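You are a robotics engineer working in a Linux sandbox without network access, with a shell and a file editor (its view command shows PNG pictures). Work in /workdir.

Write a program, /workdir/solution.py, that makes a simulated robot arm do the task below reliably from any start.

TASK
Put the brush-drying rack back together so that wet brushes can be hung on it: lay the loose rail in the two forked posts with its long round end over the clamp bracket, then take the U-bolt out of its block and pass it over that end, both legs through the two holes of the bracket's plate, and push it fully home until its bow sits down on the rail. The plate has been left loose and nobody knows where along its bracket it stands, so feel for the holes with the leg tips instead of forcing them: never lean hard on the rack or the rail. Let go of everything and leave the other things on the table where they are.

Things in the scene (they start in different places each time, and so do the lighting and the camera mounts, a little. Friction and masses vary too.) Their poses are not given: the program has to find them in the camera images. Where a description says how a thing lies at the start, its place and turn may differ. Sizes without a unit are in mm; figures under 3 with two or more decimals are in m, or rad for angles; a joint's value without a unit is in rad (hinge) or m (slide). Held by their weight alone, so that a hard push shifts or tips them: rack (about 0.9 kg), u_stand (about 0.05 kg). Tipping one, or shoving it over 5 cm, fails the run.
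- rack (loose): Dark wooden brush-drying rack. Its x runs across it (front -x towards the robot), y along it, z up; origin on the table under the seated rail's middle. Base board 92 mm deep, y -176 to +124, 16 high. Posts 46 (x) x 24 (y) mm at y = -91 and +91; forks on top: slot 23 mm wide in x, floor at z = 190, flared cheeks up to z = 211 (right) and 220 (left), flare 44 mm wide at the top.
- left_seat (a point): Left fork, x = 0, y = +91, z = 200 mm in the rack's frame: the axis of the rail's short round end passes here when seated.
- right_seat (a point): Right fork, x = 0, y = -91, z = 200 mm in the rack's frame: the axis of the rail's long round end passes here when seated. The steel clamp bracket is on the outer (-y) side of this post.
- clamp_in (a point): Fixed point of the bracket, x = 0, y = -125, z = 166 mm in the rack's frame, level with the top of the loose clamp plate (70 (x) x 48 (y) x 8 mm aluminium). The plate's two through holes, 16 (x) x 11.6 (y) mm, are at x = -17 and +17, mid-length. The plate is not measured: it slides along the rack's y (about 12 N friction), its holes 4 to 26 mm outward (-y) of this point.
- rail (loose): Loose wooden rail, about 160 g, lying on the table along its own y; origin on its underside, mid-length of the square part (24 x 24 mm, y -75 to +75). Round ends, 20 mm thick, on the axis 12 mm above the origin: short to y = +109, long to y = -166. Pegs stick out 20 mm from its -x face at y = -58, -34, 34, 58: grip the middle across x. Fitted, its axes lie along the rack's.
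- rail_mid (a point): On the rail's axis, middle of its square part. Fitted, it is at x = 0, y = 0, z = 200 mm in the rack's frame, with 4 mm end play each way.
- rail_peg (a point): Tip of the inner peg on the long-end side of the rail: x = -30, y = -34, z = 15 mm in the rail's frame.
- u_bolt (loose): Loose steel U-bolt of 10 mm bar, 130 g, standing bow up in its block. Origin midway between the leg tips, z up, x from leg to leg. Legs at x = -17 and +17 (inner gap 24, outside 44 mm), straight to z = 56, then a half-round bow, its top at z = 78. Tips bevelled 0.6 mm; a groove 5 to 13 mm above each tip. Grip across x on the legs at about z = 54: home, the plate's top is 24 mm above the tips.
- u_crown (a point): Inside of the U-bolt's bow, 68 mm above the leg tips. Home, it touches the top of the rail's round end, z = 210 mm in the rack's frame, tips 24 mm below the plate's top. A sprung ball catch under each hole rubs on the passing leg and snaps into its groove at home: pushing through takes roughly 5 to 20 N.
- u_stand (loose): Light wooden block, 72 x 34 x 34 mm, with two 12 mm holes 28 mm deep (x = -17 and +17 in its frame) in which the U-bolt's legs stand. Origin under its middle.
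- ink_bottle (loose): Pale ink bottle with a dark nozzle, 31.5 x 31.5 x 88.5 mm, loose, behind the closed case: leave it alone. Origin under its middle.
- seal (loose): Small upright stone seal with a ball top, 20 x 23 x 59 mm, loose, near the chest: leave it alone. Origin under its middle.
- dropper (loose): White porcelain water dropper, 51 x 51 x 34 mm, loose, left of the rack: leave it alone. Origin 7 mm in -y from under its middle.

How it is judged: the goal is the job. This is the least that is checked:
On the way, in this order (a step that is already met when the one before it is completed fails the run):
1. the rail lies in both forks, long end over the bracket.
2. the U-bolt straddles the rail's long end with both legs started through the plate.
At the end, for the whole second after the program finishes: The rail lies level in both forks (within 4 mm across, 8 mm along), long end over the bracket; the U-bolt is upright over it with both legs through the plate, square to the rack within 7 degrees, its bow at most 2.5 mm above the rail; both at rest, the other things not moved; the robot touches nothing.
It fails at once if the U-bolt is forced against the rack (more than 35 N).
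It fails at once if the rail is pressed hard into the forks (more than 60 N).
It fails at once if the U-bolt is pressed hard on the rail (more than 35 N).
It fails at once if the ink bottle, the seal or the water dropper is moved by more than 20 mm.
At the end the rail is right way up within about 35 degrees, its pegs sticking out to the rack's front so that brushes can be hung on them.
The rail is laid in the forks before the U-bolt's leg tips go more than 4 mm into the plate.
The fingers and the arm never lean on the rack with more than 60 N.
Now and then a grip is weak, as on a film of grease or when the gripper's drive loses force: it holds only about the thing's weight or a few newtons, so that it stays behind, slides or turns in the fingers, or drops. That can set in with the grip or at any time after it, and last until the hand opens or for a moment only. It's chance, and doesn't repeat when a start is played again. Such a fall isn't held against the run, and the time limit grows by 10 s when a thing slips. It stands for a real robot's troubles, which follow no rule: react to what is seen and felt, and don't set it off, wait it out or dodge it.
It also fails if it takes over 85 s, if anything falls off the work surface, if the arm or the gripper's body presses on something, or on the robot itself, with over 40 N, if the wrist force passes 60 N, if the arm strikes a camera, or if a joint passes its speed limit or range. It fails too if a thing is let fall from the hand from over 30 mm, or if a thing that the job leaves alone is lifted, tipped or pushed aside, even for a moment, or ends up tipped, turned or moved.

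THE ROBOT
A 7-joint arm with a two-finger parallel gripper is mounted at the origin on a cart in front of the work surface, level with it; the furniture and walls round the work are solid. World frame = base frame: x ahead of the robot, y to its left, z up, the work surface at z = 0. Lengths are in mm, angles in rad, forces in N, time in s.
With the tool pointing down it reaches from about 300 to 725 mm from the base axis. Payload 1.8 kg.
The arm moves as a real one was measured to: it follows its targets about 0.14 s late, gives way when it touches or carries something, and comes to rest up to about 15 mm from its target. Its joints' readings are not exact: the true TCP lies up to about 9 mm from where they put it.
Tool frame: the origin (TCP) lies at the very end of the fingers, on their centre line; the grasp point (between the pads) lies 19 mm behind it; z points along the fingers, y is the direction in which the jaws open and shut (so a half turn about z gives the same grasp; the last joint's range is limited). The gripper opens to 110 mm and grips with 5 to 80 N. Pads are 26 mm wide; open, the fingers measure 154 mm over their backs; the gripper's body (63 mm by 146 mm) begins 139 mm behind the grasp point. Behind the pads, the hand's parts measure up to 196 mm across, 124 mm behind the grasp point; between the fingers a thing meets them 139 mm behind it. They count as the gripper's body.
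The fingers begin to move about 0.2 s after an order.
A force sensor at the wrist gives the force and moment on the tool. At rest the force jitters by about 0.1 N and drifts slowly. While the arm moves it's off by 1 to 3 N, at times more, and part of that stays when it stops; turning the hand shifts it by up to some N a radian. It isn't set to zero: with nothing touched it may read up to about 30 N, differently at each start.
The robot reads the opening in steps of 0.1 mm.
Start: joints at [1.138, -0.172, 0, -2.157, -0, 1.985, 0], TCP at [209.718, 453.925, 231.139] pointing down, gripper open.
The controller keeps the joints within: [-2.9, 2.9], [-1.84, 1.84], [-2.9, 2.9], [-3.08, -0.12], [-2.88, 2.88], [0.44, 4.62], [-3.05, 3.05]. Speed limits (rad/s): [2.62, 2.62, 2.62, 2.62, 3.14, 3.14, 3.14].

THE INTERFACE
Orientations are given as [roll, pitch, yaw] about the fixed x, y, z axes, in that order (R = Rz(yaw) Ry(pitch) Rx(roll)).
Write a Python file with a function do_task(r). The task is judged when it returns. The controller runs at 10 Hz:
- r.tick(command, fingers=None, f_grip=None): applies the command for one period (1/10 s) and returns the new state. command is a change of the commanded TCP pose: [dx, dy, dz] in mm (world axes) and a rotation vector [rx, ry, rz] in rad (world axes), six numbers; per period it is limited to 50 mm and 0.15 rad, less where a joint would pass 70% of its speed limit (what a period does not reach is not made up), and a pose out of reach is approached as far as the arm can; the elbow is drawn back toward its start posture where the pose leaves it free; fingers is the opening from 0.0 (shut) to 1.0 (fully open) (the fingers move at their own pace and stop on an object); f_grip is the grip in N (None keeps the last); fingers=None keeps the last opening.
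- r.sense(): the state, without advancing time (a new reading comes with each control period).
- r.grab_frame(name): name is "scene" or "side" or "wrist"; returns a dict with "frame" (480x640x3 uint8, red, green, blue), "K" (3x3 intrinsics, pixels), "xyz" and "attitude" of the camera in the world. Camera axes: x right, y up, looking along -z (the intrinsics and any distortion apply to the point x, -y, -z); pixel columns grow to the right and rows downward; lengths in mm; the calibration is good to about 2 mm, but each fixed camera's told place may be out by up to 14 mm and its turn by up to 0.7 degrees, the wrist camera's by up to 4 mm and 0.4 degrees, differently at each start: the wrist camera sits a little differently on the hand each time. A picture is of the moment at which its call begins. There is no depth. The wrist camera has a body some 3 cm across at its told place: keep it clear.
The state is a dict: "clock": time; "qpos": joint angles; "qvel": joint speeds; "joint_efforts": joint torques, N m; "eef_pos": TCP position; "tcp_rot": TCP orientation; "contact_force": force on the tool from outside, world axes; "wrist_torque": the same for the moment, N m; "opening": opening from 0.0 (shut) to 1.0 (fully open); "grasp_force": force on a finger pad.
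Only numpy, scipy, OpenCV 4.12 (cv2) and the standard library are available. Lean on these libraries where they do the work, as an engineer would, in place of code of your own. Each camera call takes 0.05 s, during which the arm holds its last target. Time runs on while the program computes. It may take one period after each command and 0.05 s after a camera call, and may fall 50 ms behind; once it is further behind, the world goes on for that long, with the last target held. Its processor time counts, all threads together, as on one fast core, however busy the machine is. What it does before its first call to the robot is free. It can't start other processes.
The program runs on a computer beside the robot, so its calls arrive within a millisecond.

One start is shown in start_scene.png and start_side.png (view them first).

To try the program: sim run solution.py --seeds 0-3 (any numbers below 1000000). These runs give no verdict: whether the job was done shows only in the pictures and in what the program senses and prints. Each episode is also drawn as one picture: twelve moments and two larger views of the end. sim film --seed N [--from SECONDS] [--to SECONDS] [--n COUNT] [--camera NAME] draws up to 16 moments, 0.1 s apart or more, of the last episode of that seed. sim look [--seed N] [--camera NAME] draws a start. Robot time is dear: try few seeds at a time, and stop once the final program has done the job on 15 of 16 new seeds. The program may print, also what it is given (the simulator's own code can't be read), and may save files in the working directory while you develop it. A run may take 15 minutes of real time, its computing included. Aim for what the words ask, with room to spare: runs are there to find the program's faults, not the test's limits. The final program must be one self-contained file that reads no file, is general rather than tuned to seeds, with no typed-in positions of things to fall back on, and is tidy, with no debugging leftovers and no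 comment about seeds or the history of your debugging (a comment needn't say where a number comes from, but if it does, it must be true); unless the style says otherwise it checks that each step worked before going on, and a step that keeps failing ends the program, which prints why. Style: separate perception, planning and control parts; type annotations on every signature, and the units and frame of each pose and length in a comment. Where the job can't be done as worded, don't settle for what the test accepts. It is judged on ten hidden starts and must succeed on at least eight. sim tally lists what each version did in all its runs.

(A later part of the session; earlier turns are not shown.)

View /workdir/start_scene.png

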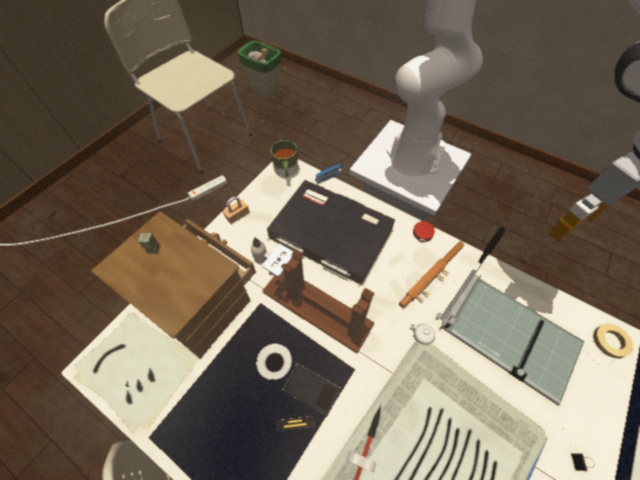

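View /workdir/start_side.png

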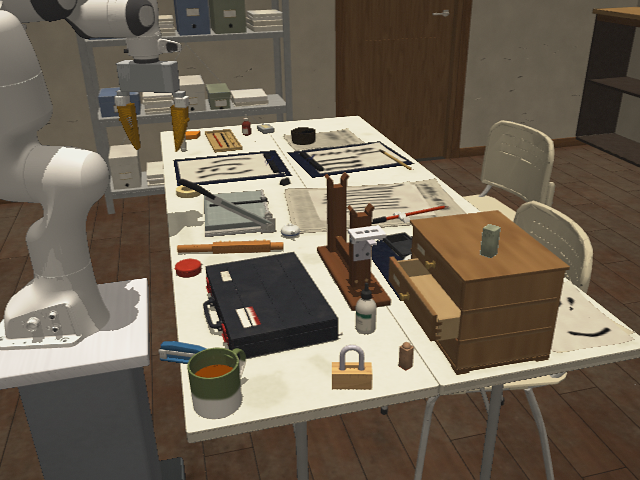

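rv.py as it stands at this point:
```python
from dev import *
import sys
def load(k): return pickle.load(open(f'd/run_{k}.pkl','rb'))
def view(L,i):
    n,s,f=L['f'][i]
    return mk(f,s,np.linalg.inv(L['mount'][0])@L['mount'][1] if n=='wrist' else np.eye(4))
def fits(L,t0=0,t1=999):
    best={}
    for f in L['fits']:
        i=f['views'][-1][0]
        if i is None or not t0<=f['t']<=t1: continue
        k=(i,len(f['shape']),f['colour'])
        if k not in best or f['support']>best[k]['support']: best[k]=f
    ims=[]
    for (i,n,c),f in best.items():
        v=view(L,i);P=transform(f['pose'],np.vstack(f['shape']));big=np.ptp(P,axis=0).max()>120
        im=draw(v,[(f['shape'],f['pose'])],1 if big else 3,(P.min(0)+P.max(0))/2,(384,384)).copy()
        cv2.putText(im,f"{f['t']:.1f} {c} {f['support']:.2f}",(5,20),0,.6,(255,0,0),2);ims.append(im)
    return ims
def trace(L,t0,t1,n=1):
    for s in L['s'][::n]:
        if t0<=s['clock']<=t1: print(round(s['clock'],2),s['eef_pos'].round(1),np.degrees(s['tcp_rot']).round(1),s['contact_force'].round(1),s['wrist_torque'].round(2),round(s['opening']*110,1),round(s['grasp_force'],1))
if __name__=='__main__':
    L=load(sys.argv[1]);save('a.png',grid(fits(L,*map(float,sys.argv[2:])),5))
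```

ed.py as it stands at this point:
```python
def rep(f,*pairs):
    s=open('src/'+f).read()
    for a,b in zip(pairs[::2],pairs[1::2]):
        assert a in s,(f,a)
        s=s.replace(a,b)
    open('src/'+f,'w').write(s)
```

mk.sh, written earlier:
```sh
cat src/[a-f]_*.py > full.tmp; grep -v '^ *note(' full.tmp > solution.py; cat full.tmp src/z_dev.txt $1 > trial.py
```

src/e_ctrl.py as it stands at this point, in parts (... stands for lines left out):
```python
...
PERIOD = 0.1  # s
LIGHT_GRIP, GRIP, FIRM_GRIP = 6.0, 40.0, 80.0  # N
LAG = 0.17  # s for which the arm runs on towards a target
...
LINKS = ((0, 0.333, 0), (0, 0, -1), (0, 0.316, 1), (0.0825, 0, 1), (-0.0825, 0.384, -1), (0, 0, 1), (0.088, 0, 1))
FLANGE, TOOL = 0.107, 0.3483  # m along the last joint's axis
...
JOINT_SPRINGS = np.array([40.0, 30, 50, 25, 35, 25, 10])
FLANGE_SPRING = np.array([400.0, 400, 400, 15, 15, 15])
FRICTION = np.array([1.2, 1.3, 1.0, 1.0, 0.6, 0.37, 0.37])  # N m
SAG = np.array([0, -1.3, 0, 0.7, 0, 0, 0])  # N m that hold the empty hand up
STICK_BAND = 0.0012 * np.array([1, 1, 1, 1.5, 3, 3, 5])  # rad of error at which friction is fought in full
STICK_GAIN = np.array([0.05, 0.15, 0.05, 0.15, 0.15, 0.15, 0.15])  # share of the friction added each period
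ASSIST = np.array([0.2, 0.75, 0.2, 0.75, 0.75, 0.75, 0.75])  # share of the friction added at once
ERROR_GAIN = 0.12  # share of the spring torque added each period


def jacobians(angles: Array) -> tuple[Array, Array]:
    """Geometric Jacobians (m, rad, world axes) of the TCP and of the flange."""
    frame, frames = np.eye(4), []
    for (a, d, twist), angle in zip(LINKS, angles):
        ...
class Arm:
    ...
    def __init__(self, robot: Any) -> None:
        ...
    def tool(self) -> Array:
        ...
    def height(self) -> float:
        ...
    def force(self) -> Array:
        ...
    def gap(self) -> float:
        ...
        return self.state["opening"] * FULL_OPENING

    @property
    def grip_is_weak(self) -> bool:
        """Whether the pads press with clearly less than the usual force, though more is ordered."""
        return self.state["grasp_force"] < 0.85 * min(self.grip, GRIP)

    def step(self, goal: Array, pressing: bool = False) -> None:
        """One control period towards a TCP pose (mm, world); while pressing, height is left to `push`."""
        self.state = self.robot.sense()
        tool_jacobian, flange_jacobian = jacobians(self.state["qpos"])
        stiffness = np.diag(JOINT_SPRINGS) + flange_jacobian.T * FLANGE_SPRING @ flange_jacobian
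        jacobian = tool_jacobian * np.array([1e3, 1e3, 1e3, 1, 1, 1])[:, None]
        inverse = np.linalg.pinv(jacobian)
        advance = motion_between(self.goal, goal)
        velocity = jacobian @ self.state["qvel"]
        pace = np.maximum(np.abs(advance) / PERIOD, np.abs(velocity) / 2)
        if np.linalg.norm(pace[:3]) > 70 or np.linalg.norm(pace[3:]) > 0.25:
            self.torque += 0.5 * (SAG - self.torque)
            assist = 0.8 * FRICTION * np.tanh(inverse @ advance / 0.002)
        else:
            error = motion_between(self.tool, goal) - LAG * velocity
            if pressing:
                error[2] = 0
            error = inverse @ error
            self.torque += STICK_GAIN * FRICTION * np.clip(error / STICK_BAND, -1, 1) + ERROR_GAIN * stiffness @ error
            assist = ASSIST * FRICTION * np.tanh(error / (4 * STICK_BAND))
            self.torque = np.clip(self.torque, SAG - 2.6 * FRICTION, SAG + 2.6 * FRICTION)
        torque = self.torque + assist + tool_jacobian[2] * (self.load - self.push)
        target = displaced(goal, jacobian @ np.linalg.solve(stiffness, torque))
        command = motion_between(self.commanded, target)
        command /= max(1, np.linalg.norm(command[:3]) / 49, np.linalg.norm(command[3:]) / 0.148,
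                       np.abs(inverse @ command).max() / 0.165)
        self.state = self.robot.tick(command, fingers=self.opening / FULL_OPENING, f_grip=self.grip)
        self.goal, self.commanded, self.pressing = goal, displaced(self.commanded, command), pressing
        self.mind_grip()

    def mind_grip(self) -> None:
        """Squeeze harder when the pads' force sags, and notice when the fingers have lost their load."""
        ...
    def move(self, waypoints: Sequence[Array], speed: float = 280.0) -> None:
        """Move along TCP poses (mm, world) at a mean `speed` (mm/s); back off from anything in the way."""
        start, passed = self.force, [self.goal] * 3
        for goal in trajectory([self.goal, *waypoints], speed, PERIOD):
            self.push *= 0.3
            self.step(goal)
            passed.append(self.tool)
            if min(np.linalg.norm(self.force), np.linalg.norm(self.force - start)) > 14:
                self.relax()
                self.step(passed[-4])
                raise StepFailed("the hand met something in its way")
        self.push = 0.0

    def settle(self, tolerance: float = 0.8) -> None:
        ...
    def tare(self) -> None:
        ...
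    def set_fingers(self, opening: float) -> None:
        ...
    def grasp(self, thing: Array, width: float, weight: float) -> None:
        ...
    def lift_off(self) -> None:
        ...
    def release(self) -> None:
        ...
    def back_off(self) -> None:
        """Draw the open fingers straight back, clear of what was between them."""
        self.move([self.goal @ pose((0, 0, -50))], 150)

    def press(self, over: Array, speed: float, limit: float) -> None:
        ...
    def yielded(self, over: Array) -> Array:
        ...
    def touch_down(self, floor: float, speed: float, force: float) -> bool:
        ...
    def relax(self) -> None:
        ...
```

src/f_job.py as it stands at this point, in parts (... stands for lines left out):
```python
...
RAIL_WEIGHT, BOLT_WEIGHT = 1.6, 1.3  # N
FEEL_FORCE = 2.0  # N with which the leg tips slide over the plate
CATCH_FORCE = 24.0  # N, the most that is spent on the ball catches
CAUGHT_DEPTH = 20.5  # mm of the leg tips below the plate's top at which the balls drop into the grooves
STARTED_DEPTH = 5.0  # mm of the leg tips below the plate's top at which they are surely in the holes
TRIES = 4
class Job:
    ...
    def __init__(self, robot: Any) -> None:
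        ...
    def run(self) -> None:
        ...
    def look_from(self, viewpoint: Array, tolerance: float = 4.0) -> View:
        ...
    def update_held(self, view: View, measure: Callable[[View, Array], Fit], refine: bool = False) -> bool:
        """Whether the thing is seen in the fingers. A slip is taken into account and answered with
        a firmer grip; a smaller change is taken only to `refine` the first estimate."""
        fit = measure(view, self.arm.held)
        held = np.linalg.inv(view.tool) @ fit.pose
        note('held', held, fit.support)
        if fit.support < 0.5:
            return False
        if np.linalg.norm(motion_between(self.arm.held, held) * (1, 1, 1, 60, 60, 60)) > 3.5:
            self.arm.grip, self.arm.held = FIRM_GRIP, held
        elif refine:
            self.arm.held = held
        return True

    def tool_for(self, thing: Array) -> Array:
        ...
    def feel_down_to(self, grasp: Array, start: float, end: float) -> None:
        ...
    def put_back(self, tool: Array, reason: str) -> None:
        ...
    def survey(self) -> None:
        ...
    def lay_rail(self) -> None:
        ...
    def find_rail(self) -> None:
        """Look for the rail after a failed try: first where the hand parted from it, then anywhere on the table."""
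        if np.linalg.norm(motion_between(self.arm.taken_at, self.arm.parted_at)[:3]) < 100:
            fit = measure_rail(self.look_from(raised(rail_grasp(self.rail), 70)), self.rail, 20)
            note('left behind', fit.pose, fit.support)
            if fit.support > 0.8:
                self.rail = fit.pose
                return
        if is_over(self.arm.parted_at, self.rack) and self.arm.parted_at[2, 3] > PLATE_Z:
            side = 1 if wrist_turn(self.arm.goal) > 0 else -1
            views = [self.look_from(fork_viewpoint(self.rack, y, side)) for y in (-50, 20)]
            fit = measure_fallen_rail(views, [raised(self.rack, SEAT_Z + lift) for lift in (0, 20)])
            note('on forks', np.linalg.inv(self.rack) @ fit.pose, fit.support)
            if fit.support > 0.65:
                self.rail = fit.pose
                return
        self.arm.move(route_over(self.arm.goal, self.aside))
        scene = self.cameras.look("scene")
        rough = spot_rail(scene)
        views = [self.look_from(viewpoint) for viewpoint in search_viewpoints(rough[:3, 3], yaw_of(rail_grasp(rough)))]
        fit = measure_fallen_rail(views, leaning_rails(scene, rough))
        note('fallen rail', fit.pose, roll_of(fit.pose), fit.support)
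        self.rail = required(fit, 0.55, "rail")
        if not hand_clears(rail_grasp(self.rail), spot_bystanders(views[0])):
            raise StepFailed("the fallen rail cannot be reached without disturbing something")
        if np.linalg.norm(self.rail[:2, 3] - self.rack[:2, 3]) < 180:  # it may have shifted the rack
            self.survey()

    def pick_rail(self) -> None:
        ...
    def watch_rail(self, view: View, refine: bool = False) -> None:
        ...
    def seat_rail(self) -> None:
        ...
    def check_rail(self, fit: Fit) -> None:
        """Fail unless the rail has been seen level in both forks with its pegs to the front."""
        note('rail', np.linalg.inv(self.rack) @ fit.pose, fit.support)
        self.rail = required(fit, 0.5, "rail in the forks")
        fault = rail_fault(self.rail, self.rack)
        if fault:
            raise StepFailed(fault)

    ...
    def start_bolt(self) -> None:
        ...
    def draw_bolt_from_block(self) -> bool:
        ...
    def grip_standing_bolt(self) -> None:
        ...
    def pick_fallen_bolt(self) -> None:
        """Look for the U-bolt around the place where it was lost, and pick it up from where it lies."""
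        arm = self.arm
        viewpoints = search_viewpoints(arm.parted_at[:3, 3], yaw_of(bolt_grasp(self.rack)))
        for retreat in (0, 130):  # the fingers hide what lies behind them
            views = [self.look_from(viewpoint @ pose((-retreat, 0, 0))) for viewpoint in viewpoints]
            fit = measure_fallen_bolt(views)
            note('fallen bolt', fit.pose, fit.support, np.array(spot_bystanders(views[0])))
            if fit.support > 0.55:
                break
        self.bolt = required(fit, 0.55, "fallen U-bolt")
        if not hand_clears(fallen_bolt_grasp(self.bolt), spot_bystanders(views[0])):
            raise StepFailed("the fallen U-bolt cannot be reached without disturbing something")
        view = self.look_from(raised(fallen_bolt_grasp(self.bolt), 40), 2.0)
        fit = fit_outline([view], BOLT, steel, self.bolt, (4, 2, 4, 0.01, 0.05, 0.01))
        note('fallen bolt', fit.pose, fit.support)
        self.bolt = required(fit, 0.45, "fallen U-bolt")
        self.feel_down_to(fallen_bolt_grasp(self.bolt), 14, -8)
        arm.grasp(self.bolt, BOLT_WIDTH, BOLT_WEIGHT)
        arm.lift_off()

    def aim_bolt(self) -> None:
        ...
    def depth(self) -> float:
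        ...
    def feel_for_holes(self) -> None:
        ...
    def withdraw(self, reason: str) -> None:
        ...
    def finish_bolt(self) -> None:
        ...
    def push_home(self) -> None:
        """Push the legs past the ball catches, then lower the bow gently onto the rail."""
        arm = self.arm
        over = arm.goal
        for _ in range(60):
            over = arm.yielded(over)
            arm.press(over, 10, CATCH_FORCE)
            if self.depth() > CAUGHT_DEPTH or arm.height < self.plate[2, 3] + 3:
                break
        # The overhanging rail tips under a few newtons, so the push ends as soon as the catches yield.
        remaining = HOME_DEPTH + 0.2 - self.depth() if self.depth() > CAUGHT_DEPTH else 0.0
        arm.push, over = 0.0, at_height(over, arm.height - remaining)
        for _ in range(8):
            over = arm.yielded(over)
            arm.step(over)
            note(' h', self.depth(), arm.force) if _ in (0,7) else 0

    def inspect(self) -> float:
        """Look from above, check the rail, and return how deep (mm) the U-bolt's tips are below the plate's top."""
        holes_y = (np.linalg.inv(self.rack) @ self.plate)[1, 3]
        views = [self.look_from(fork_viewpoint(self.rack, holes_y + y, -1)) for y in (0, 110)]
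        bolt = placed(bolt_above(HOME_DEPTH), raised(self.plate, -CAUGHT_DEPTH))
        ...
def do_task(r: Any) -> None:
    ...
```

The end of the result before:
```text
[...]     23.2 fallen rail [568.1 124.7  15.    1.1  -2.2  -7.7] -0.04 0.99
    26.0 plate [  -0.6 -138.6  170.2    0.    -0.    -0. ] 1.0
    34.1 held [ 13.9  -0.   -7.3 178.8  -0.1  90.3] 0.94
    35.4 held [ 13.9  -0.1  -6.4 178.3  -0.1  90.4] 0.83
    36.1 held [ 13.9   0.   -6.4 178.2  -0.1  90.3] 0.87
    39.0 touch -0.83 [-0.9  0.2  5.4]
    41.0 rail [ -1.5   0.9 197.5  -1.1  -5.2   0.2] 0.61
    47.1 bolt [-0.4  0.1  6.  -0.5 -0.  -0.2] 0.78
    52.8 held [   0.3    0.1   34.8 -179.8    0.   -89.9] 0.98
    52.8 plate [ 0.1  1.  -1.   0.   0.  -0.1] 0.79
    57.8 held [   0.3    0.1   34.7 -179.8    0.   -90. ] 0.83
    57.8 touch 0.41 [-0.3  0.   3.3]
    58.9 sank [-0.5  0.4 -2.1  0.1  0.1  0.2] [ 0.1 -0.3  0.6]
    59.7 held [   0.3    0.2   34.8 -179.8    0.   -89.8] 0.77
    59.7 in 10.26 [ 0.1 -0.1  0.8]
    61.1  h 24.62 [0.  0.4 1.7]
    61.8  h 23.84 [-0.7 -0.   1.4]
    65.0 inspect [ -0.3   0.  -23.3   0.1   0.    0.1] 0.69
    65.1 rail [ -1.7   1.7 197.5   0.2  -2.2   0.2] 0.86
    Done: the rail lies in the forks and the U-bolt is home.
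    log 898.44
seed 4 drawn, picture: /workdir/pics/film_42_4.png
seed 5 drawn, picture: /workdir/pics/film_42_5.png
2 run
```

```bash
cd /workdir; python3 -c "
from rv import *
exec(open('src/c_perc2.py').read()+open('src/d_plan.py').read())
ims=[]
for k in ('898.28','898.44','907.32'):
  L=load(k);I=[i for i,(n,s,f) in enumerate(L['f']) if s['clock']>15][:2];R=[f for f in L['fits'] if len(f['shape'])==len(RACK)][0]['pose']
  V=[view(L,i) for i in I];print('empty',[measure_laid_rail(v,raised(R,202)).support for v in (V,V[:1],V[1:])])
  if k!='907.32': ims+=[cv2.resize(x,(768,768)) for x in fits(L,40,42)]
save('a.png',grid(ims,2))
"
sed 's/COND/g>30 and p[2]>130/' inj.txt > i.txt; sh mk.sh i.txt; cp trial.py drop_bolt.py; sim run drop_bolt.py --seeds 6-7 | cut -c1-150
cat > i.txt <<'E'
# test harness only: tumble the rail once, and end the first push early
_sr=Job.seat_rail;_ph=Job.push_home;_once=set()
def _seat(self):
    if 'r' not in _once:
        _once.add('r');a=self.arm;T=at_height(self.rail,170)@pose(rpy=(0,1.2,0));T[:2,3]=(430,180)
        a.move([at_height(self.tool_for(T),280),at_height(self.tool_for(T),130)]);a.settle(4);a.release();raise StepFailed('tumbled')
    _sr(self)
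def _push(self):
    if 'p' not in _once: _once.add('p');return
    _ph(self)
Job.seat_rail=_seat;Job.push_home=_push
E
sh mk.sh i.txt; cp trial.py tumble.py; sim run tumble.py --seeds 10
```

View /workdir/a.png

```text
empty [0.17964071856287425, 0.20851063829787234, 0.26394052044609667]
empty [0.17842323651452283, 0.17180616740088106, 0.18867924528301888]
empty [0.20770877944325483, 0.2098360655737705, 0.22279792746113988]
seed 6: ran (51.34 s, 2.94 s of it while the program computed)
  peaks (forces smoothed over 0.04 s; joint_speed as a share of its limit): {'wrist_N': 7.34, 'joint_speed': 0.54}
  printed:
    5.0 plate [  -0.4 -147.4  169.3   -0.    -0.    -0.1] 0.79
    12.8 held [  13.9    0.3   -6.7 -179.8    0.    90.1] 0.98
    15.2 held [  14.     0.2   -6.7 -179.9    0.    90.1] 0.79
    16.0 held [  14.     0.2   -6.5 -179.8    0.    90.1] 0.74
    18.8 touch -1.97 [-1.6 -0.   4.9]
    20.7 rail [ -1.7  -0.1 197.3  -0.4  -1.4  -0.1] 0.87
    26.9 bolt [-0.3  0.   6.  -0.2 -0.   0. ] 0.76
    INJECT 30.725 [ 493.13 -287.28  155.35]
    Try 1 at starting the U-bolt failed at 32.1 s: it slipped out of the fingers.
    34.6 fallen bolt [ 641.5 -393.9   54.5  -89.9    0.2    4.1] 0.54 [[ 309.9 -316.1   90. ]
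     [ 611.1 -165.2   90. ]
     [ 778.1   -6.3   90. ]
     [ 871.2  139.7   90. ]
     [ 265.  -334.6   55. ]
     [ 617.7 -284.2   55. ]
     [ 234.2 -170.7   55. ]]
    37.7 fallen bolt [ 599.5 -220.5   14.8  -90.3    0.1  -10.8] 0.38 [[ 611.1 -168.1   90. ]
     [ 591.4  -23.9   90. ]
     [ 777.1   10.6   90. ]
     [ 605.4  -77.7   55. ]]
    Try 2 at starting the U-bolt failed at 37.3 s: the fallen U-bolt was not seen clearly (support 0.38).
    40.7 fallen bolt [ 636.9 -391.9   60.4  -90.    -0.2    0.2] 0.5 [[ 611.  -165.1   90. ]
     [ 778.2   -5.7   90. ]
     [ 264.3 -337.1   55. ]
     [ 617.7 -283.9   55. ]
     [ 232.1 -168.6   55. ]
     [ 877.3  128.    55. ]]
    43.8 fallen bolt [ 291.7 -216.2   64.   -89.8    0.1   66.6] 0.47 [[ 611.  -168.    90. ]
     [ 591.4  -24.    90. ]
     [ 777.2   10.6   90. ]
     [ 860.1  267.3   90. ]
     [ 605.3  -77.7   55. ]]
    Try 3 at starting the U-bolt failed at 43.4 s: the fallen U-bolt was not seen clearly (support 0.47).
    46.9 fallen bolt [ 190.7 -200.3    4.6  -90.1   -0.2 -108.1] 0.28 [[ 310.1 -316.3   90. ]
     [ 611.1 -165.2   90. ]
     [ 778.2   -5.6   90. ]
     [ 863.4  110.4   90. ]
     [ 265.3 -335.9   55. ]
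     [ 617.6 -283.9   55. ]
     [ 233.  -168.7   55. ]]
    50.0 fallen bolt [ 291.3 -216.2   63.5  -89.8   -0.    66.6] 0.45 [[ 611.1 -168.    90. ]
     [ 591.6  -24.1   90. ]
     [ 777.2   10.7   90. ]
     [ 605.2  -77.8   55. ]]
    Try 4 at starting the U-bolt failed at 49.5 s: the fallen U-bolt was not seen clearly (support 0.45).
    Stopped: starting the U-bolt failed 4 times.
    log 907.32
seed 7: ran (42.66 s, 1.96 s of it while the program computed)
  peaks (forces smoothed over 0.04 s; joint_speed as a share of its limit): {'wrist_N': 7.6, 'joint_speed': 0.54}
  printed:
    5.3 plate [  -0.6 -143.1  168.7   -0.    -0.    -0. ] 0.98
    13.5 held [ 14.5   0.1  -7.  179.9  -0.   90.1] 0.93
    16.2 held [ 14.6  -0.   -6.9 179.9   0.   90.1] 0.78
    17.0 held [ 14.6  -0.1  -7.  179.8  -0.   90.1] 0.82
    19.7 touch -1.35 [-0.8  0.3  4.4]
    21.7 rail [ -1.6   0.4 197.9   0.2  -9.7  -0.1] 0.79
    27.7 bolt [-0.1 -0.   6.  -0.1 -0.   0.1] 0.83
    INJECT 31.575 [ 493.9  -327.91  154.67]
    Try 1 at starting the U-bolt failed at 33.0 s: it slipped out of the fingers.
    35.4 fallen bolt [ 691.6 -280.9   12.   -90.6   -2.   116.5] 0.62 [[ 591.5 -184.3   90. ]
     [ 616.6 -263.4   55. ]]
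    Try 2 at starting the U-bolt failed at 34.9 s: the fallen U-bolt cannot be reached without disturbing something.
    38.3 fallen bolt [ 691.6 -280.7   11.8  -90.9   -1.6  116.9] 0.62 [[ 591.7 -184.3   90. ]
     [ 616.7 -263.3   55. ]]
    Try 3 at starting the U-bolt failed at 37.9 s: the fallen U-bolt cannot be reached without disturbing something.
    41.3 fallen bolt [ 691.6 -280.8   12.1  -91.    -1.6  116.7] 0.64 [[ 591.5 -184.2   90. ]
     [ 616.6 -263.2   55. ]]
    Try 4 at starting the U-bolt failed at 40.8 s: the fallen U-bolt cannot be reached without disturbing something.
    Stopped: starting the U-bolt failed 4 times.
    log 871.64
seed 6 drawn, picture: /workdir/pics/film_44_6.png
seed 7 drawn, picture: /workdir/pics/film_44_7.png
2 run
seed 10: ran (60.35 s, 0.9 s of it while the program computed)
  peaks (forces smoothed over 0.04 s; joint_speed as a share of its limit): {'wrist_N': 4.29, 'joint_speed': 0.72}
  printed:
    5.1 plate [  -0.8 -141.   170.1    0.    -0.    -0.1] 1.0
    13.0 held [ 14.    0.2  -6.9 179.9   0.1  90. ] 0.97
    Try 1 at laying the rail failed at 16.2 s: tumbled.
    20.5 fallen rail [ 440.7  204.5   10.8 -167.4   89.5   91.5] 1.58 0.96
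    27.8 held [ 13.    0.2  -6.4 106.4 -89.6 163.6] 0.97
    32.5 held [  12.8    0.1   -6.7 -149.2  -89.9   59. ] 0.99
    Try 2 at laying the rail failed at 34.9 s: the arm stays 8 mm from its goal.
    36.2 held [ 12.9   0.1  -6.6 141.9 -89.9 128. ] 0.99
    37.5 held [ 12.8   0.2  -6.6 163.2 -89.9 106.7] 0.98
    40.5 touch 1.43 [-0.5  0.   3.2]
    Try 3 at laying the rail failed at 45.8 s: the arm stays 14 mm from its goal.
    48.0 on forks [  -1.4    0.4  198.3 -165.6   85.6 -165.7] 0.93
    55.1 held [  13.2    0.1   -3.5   39.7  -89.8 -129.6] 0.82
    Try 4 at laying the rail failed at 59.0 s: the arm stays 9 mm from its goal.
    Stopped: laying the rail failed 4 times.
    log 874.44
seed 10 drawn, picture: /workdir/pics/film_45_10.png
1 run
```

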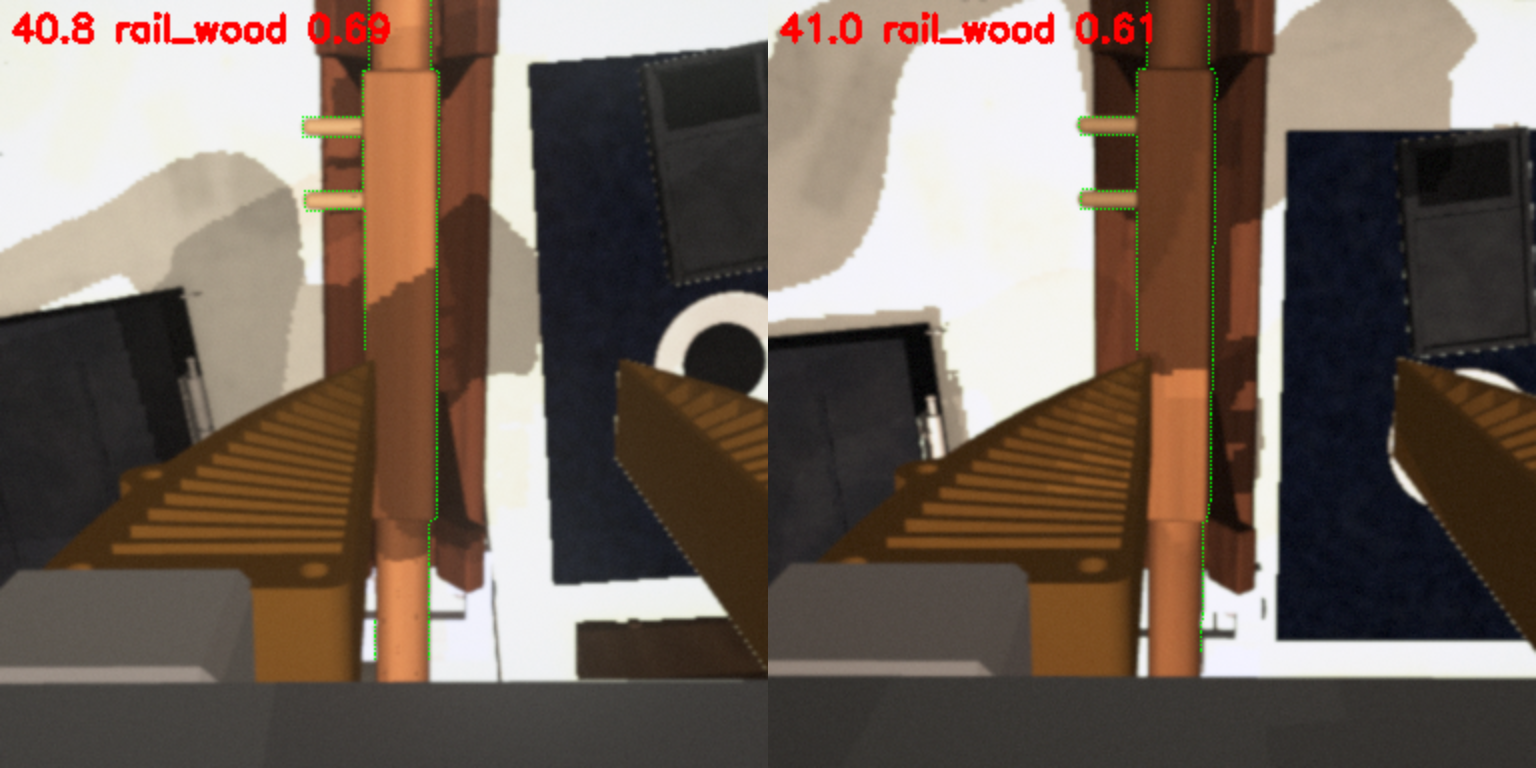

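```bash
cd /workdir; python3 -c "
from rv import *
L=load('874.44')
for s in L['s'][::4]:
  if 27.5<s['clock']<46: print(round(s['clock'],1),s['eef_pos'].round(),np.degrees(s['tcp_rot']).round(),s['qpos'],s['contact_force'].round())
ims=[]
for k,ts in (('907.32',(33,51)),('871.64',(33.5,41.2))):
  L=load(k)
  for t in ts: ims.append(([f['frame'] for n,s,f in L['f'] if s['clock']>t]+[L['f'][-1][2]['frame']])[0])
save('a.png',grid(ims,2))"; sim film --seed 6 --from 30.8 --to 32 --n 12 --camera side
```

View /workdir/a.png

```text
27.9 [427. 203. 279.] [-180.   -1.  -11.] [ 0.42 -0.29  0.02 -2.16 -0.    1.88  0.64] [1. 8. 2.]
28.3 [443. 202. 278.] [-179.   -5.   -6.] [ 0.43 -0.31  0.02 -2.2  -0.03  1.96  0.57] [1. 8. 2.]
28.7 [480. 181. 282.] [175. -17.   8.] [ 0.43 -0.42  0.02 -2.36 -0.2   2.2   0.41] [2. 9. 2.]
29.1 [530. 151. 286.] [157. -30.  34.] [ 0.35 -0.51  0.03 -2.6  -0.56  2.6   0.3 ] [3. 8. 1.]
29.5 [568. 125. 289.] [131. -29.  61.] [-0.16 -0.52  0.35 -2.68 -1.32  3.03  0.67] [3. 9. 3.]
29.9 [585. 101. 293.] [119. -22.  69.] [-0.28 -0.49  0.48 -2.61 -1.97  2.96  1.17] [1. 9. 2.]
30.3 [627.  82. 306.] [101.  -9.  79.] [-0.1  -0.34  0.4  -2.64 -2.4   2.52  1.32] [3. 8. 3.]
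30.7 [642.  75. 290.] [98. -4. 81.] [-0.05 -0.23  0.35 -2.66 -2.53  2.35  1.32] [3. 8. 3.]
31.1 [645.  75. 292.] [97. -2. 82.] [-0.01 -0.22  0.3  -2.66 -2.55  2.32  1.31] [3. 8. 2.]
31.5 [645.  73. 284.] [97. -2. 81.] [ 0.03 -0.2   0.26 -2.66 -2.55  2.31  1.3 ] [2. 8. 3.]
31.9 [645.  72. 283.] [97. -2. 81.] [ 0.06 -0.2   0.23 -2.66 -2.55  2.3   1.29] [2. 8. 3.]
32.3 [645.  71. 283.] [97. -2. 81.] [ 0.09 -0.19  0.2  -2.67 -2.55  2.3   1.29] [2. 8. 3.]
32.8 [643.  74. 274.] [97. -2. 81.] [ 0.12 -0.17  0.18 -2.68 -2.56  2.26  1.3 ] [2. 8. 4.]
33.1 [644.  72. 242.] [97. -2. 81.] [ 0.14 -0.09  0.16 -2.68 -2.58  2.18  1.33] [1. 7. 2.]
33.5 [644.  73. 243.] [97. -2. 81.] [ 0.16 -0.09  0.15 -2.68 -2.59  2.17  1.33] [2. 8. 3.]
34.0 [644.  71. 240.] [97. -1. 81.] [ 0.17 -0.08  0.14 -2.68 -2.59  2.17  1.33] [2. 8. 3.]
34.4 [645.  70. 240.] [97. -1. 81.] [ 0.18 -0.08  0.13 -2.68 -2.59  2.17  1.33] [2. 8. 3.]
34.8 [645.  70. 240.] [97. -2. 81.] [ 0.18 -0.08  0.12 -2.68 -2.59  2.17  1.33] [2. 7. 3.]
35.1 [651.  72. 256.] [96. -1. 82.] [ 0.19 -0.1   0.1  -2.67 -2.61  2.19  1.32] [1. 7. 2.]
35.5 [656.  77. 296.] [94. -1. 83.] [ 0.19 -0.17  0.09 -2.65 -2.62  2.25  1.29] [2. 8. 3.]
36.0 [651.  76. 290.] [95. -0. 83.] [ 0.19 -0.18  0.09 -2.67 -2.62  2.26  1.28] [2. 8. 3.]
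36.4 [647.  75. 287.] [95. -0. 83.] [ 0.2  -0.18  0.08 -2.68 -2.61  2.25  1.27] [3. 8. 3.]
36.8 [646.  74. 249.] [95.  0. 83.] [ 0.22 -0.08  0.08 -2.69 -2.63  2.14  1.32] [2. 7. 1.]
37.2 [649.  74. 251.] [95. -0. 83.] [ 0.22 -0.08  0.08 -2.68 -2.63  2.14  1.33] [2. 8. 3.]
37.6 [649.  75. 246.] [95. -0. 83.] [ 0.22 -0.07  0.08 -2.68 -2.63  2.14  1.33] [2. 8. 3.]
38.0 [648.  75. 236.] [96. -0. 83.] [ 0.22 -0.04  0.08 -2.68 -2.63  2.12  1.34] [2. 8. 3.]
38.5 [649.  76. 239.] [95. -0. 83.] [ 0.23 -0.04  0.08 -2.69 -2.64  2.1   1.35] [2. 7. 4.]
38.9 [646.  75. 232.] [96. -0. 83.] [ 0.23 -0.04  0.08 -2.69 -2.64  2.1   1.35] [1. 8. 4.]
39.2 [647.  75. 221.] [95. -0. 83.] [ 0.24 -0.    0.07 -2.69 -2.64  2.07  1.36] [2. 8. 3.]
39.6 [647.  74. 213.] [96. -1. 83.] [ 0.25  0.02  0.06 -2.69 -2.64  2.06  1.38] [2. 8. 3.]
40.0 [649.  75. 206.] [95. -0. 83.] [ 0.26  0.05  0.05 -2.68 -2.65  2.03  1.38] [2. 8. 3.]
40.5 [649.  74. 204.] [95. -0. 83.] [ 0.27  0.06  0.04 -2.68 -2.65  2.02  1.39] [1. 8. 6.]
40.9 [651.  74. 208.] [95. -0. 83.] [ 0.28  0.06  0.03 -2.68 -2.65  2.01  1.39] [2. 8. 5.]
41.2 [649.  76. 208.] [95. -0. 83.] [ 0.29  0.06  0.03 -2.68 -2.65  2.01  1.39] [3. 7. 5.]
41.6 [615.  90. 212.] [94. -1. 84.] [ 0.34 -0.02  0.04 -2.78 -2.6   1.98  1.39] [1. 7. 3.]
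42.0 [607.  86. 243.] [95. -0. 84.] [ 0.34 -0.15  0.03 -2.81 -2.58  2.08  1.33] [2. 9. 4.]
42.5 [608.  85. 286.] [102.  -1.  83.] [ 0.31 -0.34 -0.01 -2.73 -2.5   2.43  1.15] [1. 8. 4.]
42.9 [615.  77. 296.] [120.  -1.  82.] [ 0.17 -0.36 -0.05 -2.55 -1.91  2.91  0.48] [3. 7. 5.]
43.2 [627.  74. 294.] [130.  -1.  82.] [ 0.14 -0.32 -0.06 -2.53 -1.14  2.95 -0.3 ] [2. 8. 5.]
43.6 [631.  71. 292.] [141.  -1.  82.] [ 0.32 -0.29 -0.17 -2.43 -0.6   2.75 -0.8 ] [0. 8. 4.]
44.0 [630.  65. 295.] [161.  -1.  81.] [ 0.41 -0.1  -0.26 -2.03 -0.14  2.25 -1.2 ] [-0.  8.  4.]
44.5 [661.  71. 290.] [174.  -0.  82.] [ 0.37  0.23 -0.29 -1.55  0.04  1.87 -1.34] [2. 7. 5.]
44.9 [671.  72. 288.] [176.  -0.  82.] [ 0.32  0.29 -0.25 -1.46  0.06  1.82 -1.37] [2. 7. 5.]
45.2 [675.  72. 291.] [176.  -1.  83.] [ 0.28  0.3  -0.21 -1.44  0.07  1.81 -1.37] [1. 8. 4.]
45.6 [676.  73. 291.] [176.  -1.  83.] [ 0.26  0.3  -0.18 -1.43  0.07  1.81 -1.37] [2. 8. 5.]
picture: /workdir/pics/part_1_6.png
```

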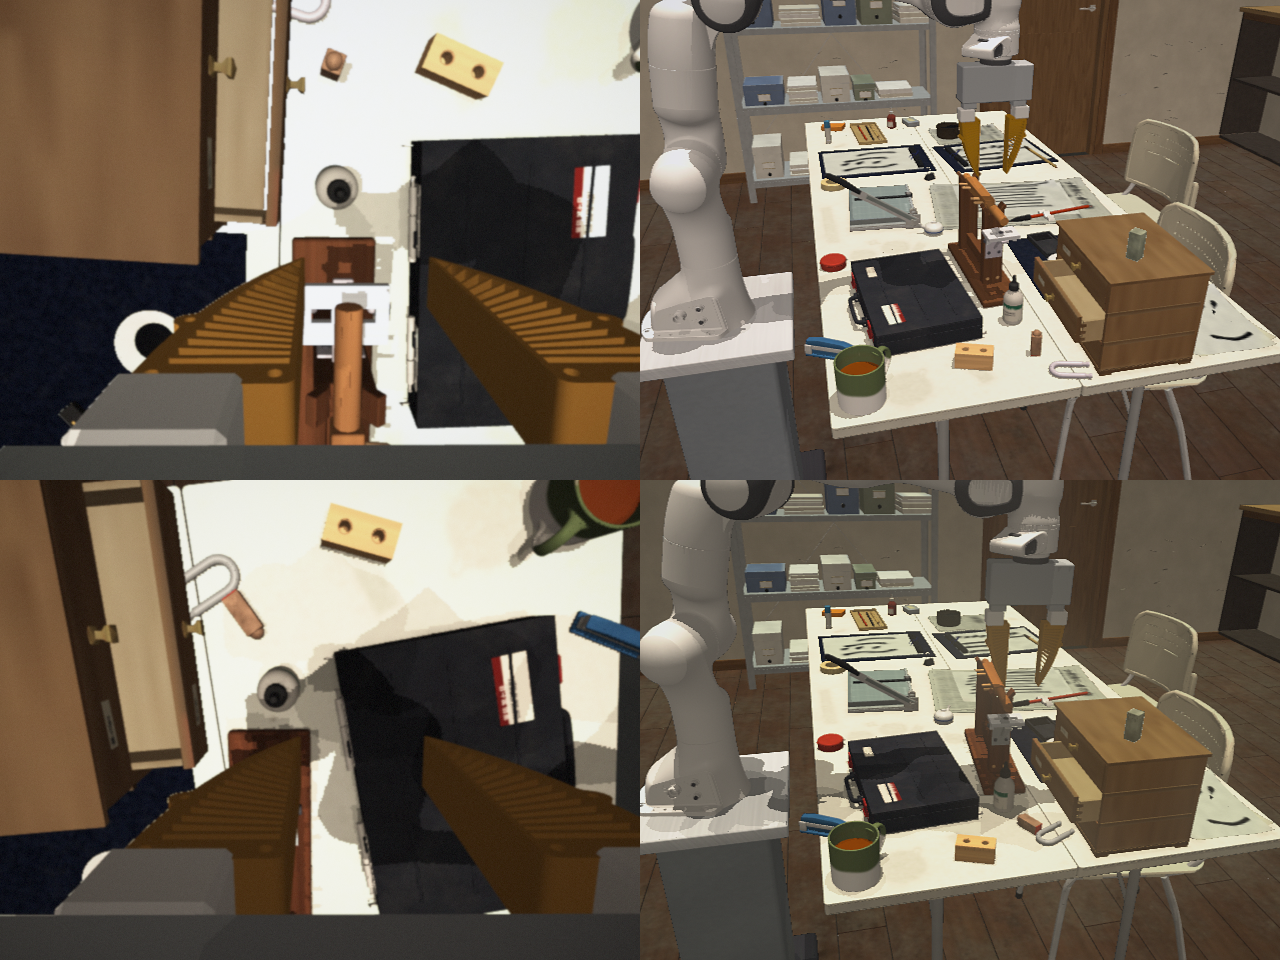

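```bash
cd /workdir; python3 - <<'E'
from ed import rep
rep('e_ctrl.py',"""        command /= max(1, np.linalg.norm(command[:3]) / 49, np.linalg.norm(command[3:]) / 0.148,
                       np.abs(inverse @ command).max() / 0.165)
""","""        haste = max(np.linalg.norm(command[:3]) / 49, np.linalg.norm(command[3:]) / 0.148,
                    np.max(np.abs(inverse @ command) / JOINT_STEP))
        command /= max(1, haste)
""","        self.mind_grip()\n\n","        self.mind_grip()\n        return haste < 1.3\n\n",
'''pressing: bool = False) -> None:
        """One control period towards a TCP pose (mm, world); while pressing, height is left to `push`."""''','''pressing: bool = False) -> bool:
        """One control period towards a TCP pose (mm, world); while pressing, height is left to `push`.
        Returns False if the speed limits left the target well behind."""''',
"ERROR_GAIN =","JOINT_STEP = np.array([0.16, 0.16, 0.16, 0.16, 0.09, 0.19, 0.19])  # rad per period; the fifth races near singularity\nERROR_GAIN =",
"""            self.step(goal)
            passed.append(self.tool)
            if min(np.linalg.norm(self.force), np.linalg.norm(self.force - start)) > 14:
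                self.relax()
                self.step(passed[-4])
                raise StepFailed("the hand met something in its way")
""","""            for _ in range(8):
                on_time = self.step(goal)
                passed.append(self.tool)
                if min(np.linalg.norm(self.force), np.linalg.norm(self.force - start)) > BUMP_FORCE:
                    self.relax()
                    self.step(passed[-4])
                    raise StepFailed("the hand met something in its way")
                if on_time:
                    break
""","LAG = ","BUMP_FORCE = 14.0  # N that end a free move\nLAG = ","pose((0, 0, -50))], 150)","pose((0, 0, -65))], 170)")
rep('f_job.py','''        viewpoints = search_viewpoints(arm.parted_at[:3, 3], yaw_of(bolt_grasp(self.rack)))
        for retreat in (0, 130):  # the fingers hide what lies behind them
            views = [self.look_from(viewpoint @ pose((-retreat, 0, 0))) for viewpoint in viewpoints]
''','''        heading = yaw_of(bolt_grasp(self.rack))
        places = (self.block[:3, 3], (self.block + self.plate)[:3, 3] / 2, transform(self.plate, (0, 100, 0)))
        for place in sorted(places, key=lambda place: np.linalg.norm(place[:2] - arm.parted_at[:2, 3])):
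            views = [self.look_from(viewpoint) for viewpoint in search_viewpoints(place, heading)]
''',"Look for the U-bolt around the place where it was lost,","Look for the U-bolt along the way it was carried,","fit.support, np.array(spot_bystanders(views[0])))","fit.support)",
"            if fit.support > 0.55:\n                break\n        self.bolt = required(fit, 0.55,","            if fit.support > 0.6:\n                break\n        self.bolt = required(fit, 0.6,",
'required(fit, 0.5, "rail in the forks")','required(fit, 0.4, "rail in the forks")',
"""            fit = measure_fallen_rail(views, [raised(self.rack, SEAT_Z + lift) for lift in (0, 20)])
            note('on forks', np.linalg.inv(self.rack) @ fit.pose, fit.support)
            if fit.support > 0.65:
                self.rail = fit.pose
                return
""","""            seated = measure_laid_rail(views, raised(self.rack, SEAT_Z))
            askew = measure_fallen_rail(views, [raised(self.rack, SEAT_Z + lift) for lift in (0, 20)])
            note('on forks', np.linalg.inv(self.rack) @ askew.pose, askew.support, seated.support)
            if askew.support > 0.62 or seated.support > 0.5:
                self.rail = askew.pose if askew.support > seated.support + 0.08 else seated.pose
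                return
""","TRIES = 4","TRIES = 5")
E
cp i.txt inj3.txt; sh mk.sh inj3.txt; cp trial.py tumble.py; sim run tumble.py --seeds 10
cat > i.txt <<'E'
# test harness only: let the U-bolt topple onto the case once
_ab=Job.aim_bolt;_once=set()
def _aim(self):
    if not _once:
        _once.add(1);a=self.arm;T=pose((400,-90,105),(np.pi,0,-1.2))@pose(rpy=(0,.4,0))
        a.move(route_over(a.goal,T));a.settle(4);a.release();raise StepFailed('toppled')
    _ab(self)
Job.aim_bolt=_aim
E
sh mk.sh i.txt; cp trial.py drop_bolt.py; sim run drop_bolt.py --seeds 14
```

```text
seed 10: ran (72.43 s, 0.92 s of it while the program computed)
  peaks (forces smoothed over 0.04 s; joint_speed as a share of its limit): {'wrist_N': 4.29, 'joint_speed': 0.61}
  printed:
    5.1 plate [  -0.7 -140.9  169.5    0.    -0.    -0.1] 1.0
    13.0 held [ 14.    0.2  -7.  179.9   0.   90. ] 0.98
    Try 1 at laying the rail failed at 16.3 s: tumbled.
    20.5 fallen rail [440.1 206.1  12.1   0.4   0.8 -98.2] 0.01 0.96
    27.9 held [  12.9    0.2   -5.9 -179.8    0.1   89.9] 0.96
    30.4 held [  12.9    0.1   -6.  -179.6    0.1   90. ] 0.9
    31.1 held [  12.9    0.1   -6.2 -179.9    0.1   90. ] 0.92
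    33.9 touch -0.77 [-1.1 -0.1  5.3]
    36.0 rail [ -1.9   0.6 198.4   0.3  -6.8   0. ] 0.93
    41.5 bolt [-0.3 -0.   6.  -0.5 -0.  -0.2] 0.85
    47.7 held [   0.2    0.    35.  -179.9    0.   -89.9] 0.99
    47.7 plate [ 1.2  1.2  0.8  0.   0.  -0. ] 0.91
    52.6 held [   0.2    0.1   35.  -179.9    0.   -89.7] 0.8
    52.6 touch 0.36 [-0.2 -0.2  2.1]
    53.6 sank [-1.6 -0.5 -1.6  0.1  0.1  0.2] [-0.1 -0.3  0.1]
    54.4 held [   0.2    0.1   35.1 -179.9    0.   -89.5] 0.82
    54.4 in 11.54 [-0.5  0.2 -0.3]
    57.8 inspect [  1.8   0.1 -18.7   0.4   0.   -0.9] 0.52
    57.9 rail [  0.3   2.  200.2   0.6  -3.1   0.8] 0.95
    Try 1 at pushing the U-bolt home failed at 57.8 s: the U-bolt stands 5 mm short of home.
    60.2 inspect [  1.6   0.1 -19.1   0.4   0.   -1.5] 0.47
    Try 2 at pushing the U-bolt home failed at 60.1 s: the U-bolt in the plate was not seen clearly (support 0.47).
    62.5 inspect [  1.9   0.1 -18.6   0.4   0.   -1.1] 0.54
    62.5 rail [  0.2   2.  200.2   0.6  -3.    0.8] 0.97
    66.7  h 27.06 [ 0.4 -0.3  1.4]
    67.4  h 26.17 [ 0.5  0.5 -2.8]
    71.0 inspect [  0.6  -0.5 -23.9  -2.   -0.   -0.3] 0.77
    71.1 rail [ -0.8   1.9 200.1   0.5  -9.5   0. ] 0.98
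    Done: the rail lies in the forks and the U-bolt is home.
    log 874.44
seed 10 drawn, picture: /workdir/pics/film_46_10.png
1 run
seed 14: ran (71.46 s, 1.16 s of it while the program computed)
  peaks (forces smoothed over 0.04 s; joint_speed as a share of its limit): {'wrist_N': 7.98, 'joint_speed': 0.64}
  printed:
    5.3 plate [   0.5 -137.3  169.5   -0.    -0.    -0. ] 0.95
    13.1 held [ -14.4    0.2   -7.5 -179.3    0.   -89.9] 0.93
    15.1 held [ -14.3    0.2   -7.7 -179.7    0.   -89.9] 0.95
    15.8 held [ -14.3    0.3   -7.3 -179.4    0.   -89.9] 0.94
    18.9 touch -1.7 [-0.3 -0.1  5.2]
    21.3 rail [ -1.3  -0.1 197.8   0.6 -11.2  -0.1] 0.88
    24.6 bolt [ 0.1 -0.   6.1 -0.1 -0.   0.3] 0.8
    Try 1 at starting the U-bolt failed at 31.8 s: toppled.
    35.5 fallen bolt [ 461.9 -324.2   11.5  -89.9   -0.4    5. ] 0.93
    40.5 fallen bolt [ 460.5 -324.3   11.7  -89.9   -0.5    3.9] 0.15
    Try 2 at starting the U-bolt failed at 40.5 s: the fallen U-bolt was not seen clearly (support 0.15).
    46.7 fallen bolt [ 391.3 -112.7   53.5  -88.6   -0.3    4.2] 0.92
    51.5 fallen bolt [ 393.3 -113.5   58.5  -88.4   -0.5    5. ] 0.9
    Try 3 at starting the U-bolt failed at 60.4 s: the arm stays 24 mm from its goal.
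    Try 4 at starting the U-bolt failed at 64.9 s: the arm stays 22 mm from its goal.
    Try 5 at starting the U-bolt failed at 70.1 s: the arm stays 24 mm from its goal.
    Stopped: starting the U-bolt failed 5 times.
    WEAK 54.5 54.6 2 1.5776262403232977
    log 891.02
seed 14 drawn, picture: /workdir/pics/film_47_14.png
1 run
```

```bash
cd /workdir; python3 -c "
from rv import *
L=load('891.02')
for s in L['s'][::6]:
  if 53<s['clock']<61: print(round(s['clock'],1),s['eef_pos'].round(),np.degrees(s['tcp_rot']).round(),s['qpos'],s['contact_force'].round(),round(s['opening']*110))
A=load('874.44');ims=fits(L,35,52)
for f in A['fits']:
  if 57<f['t']<58 and f['colour']=='steel':
    print(pp(f['pose']),f['support'])
    ims+=[draw(view(A,v[0]),[(f['shape'],f['pose'])],3,f['pose'][:3,3]+[0,0,40],(384,384)) for v in f['views']]
save('a.png',grid(ims,4))"
```

View /workdir/a.png

```text
53.2 [389. -72.  67.] [179.  22.  95.] [-0.02 -0.25  0.08 -2.75 -0.59  2.43 -1.13] [ 3.  2. -1.] 62
53.8 [389. -72.  59.] [179.  23.  95.] [-0.02 -0.23  0.08 -2.75 -0.61  2.45 -1.11] [3. 3. 3.] 62
54.4 [390. -73.  59.] [179.  23.  95.] [-0.03 -0.23  0.08 -2.75 -0.61  2.45 -1.11] [1. 2. 2.] 62
55.0 [391. -72.  60.] [179.  23.  95.] [-0.03 -0.23  0.08 -2.75 -0.61  2.45 -1.11] [ 3.  3. -2.] 40
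55.6 [390. -73.  77.] [179.  23.  95.] [-0.03 -0.28  0.09 -2.74 -0.57  2.4  -1.16] [ 3.  3. -3.] 40
56.2 [394. -76. 229.] [180.  23.  95.] [ 0.01 -0.51  0.09 -2.53 -0.39  1.99 -1.39] [ 5.  2. -1.] 40
56.8 [432. -80. 285.] [179.   2.  96.] [ 0.01 -0.41 -0.15 -2.25 -0.1   1.86 -1.78] [ 2.  2. -3.] 40
57.4 [ 511. -110.  284.] [-179.  -27.   96.] [-0.14  0.13 -0.36 -1.71  0.42  1.53 -2.22] [ 3.  2. -2.] 40
58.0 [ 577. -121.  293.] [179. -50.  98.] [-0.45  0.65 -0.24 -1.09  0.79  1.12 -2.26] [ 4.  1. -2.] 40
58.6 [ 607. -128.  280.] [178. -61. 100.] [-0.7   1.08  0.19 -0.53  0.75  0.97 -2.03] [ 3.  2. -3.] 40
59.2 [ 608. -125.  292.] [177. -62. 101.] [-0.73  1.07  0.28 -0.54  0.7   0.98 -2.01] [ 3.  3. -2.] 40
59.8 [ 606. -128.  288.] [177. -61. 100.] [-0.75  1.07  0.34 -0.55  0.64  0.99 -2.  ] [ 3.  2. -2.] 40
60.4 [ 606. -128.  283.] [178. -60.  99.] [-0.75  1.07  0.37 -0.55  0.59  1.   -2.  ] [ 3.  3. -3.] 40
[627.33 -50.2  170.48   0.73  -0.27  -8.81] 0.5172413793103449
[627.44 -50.25 171.88   0.5   -0.24  -8.8 ] 0.503030303030303
```

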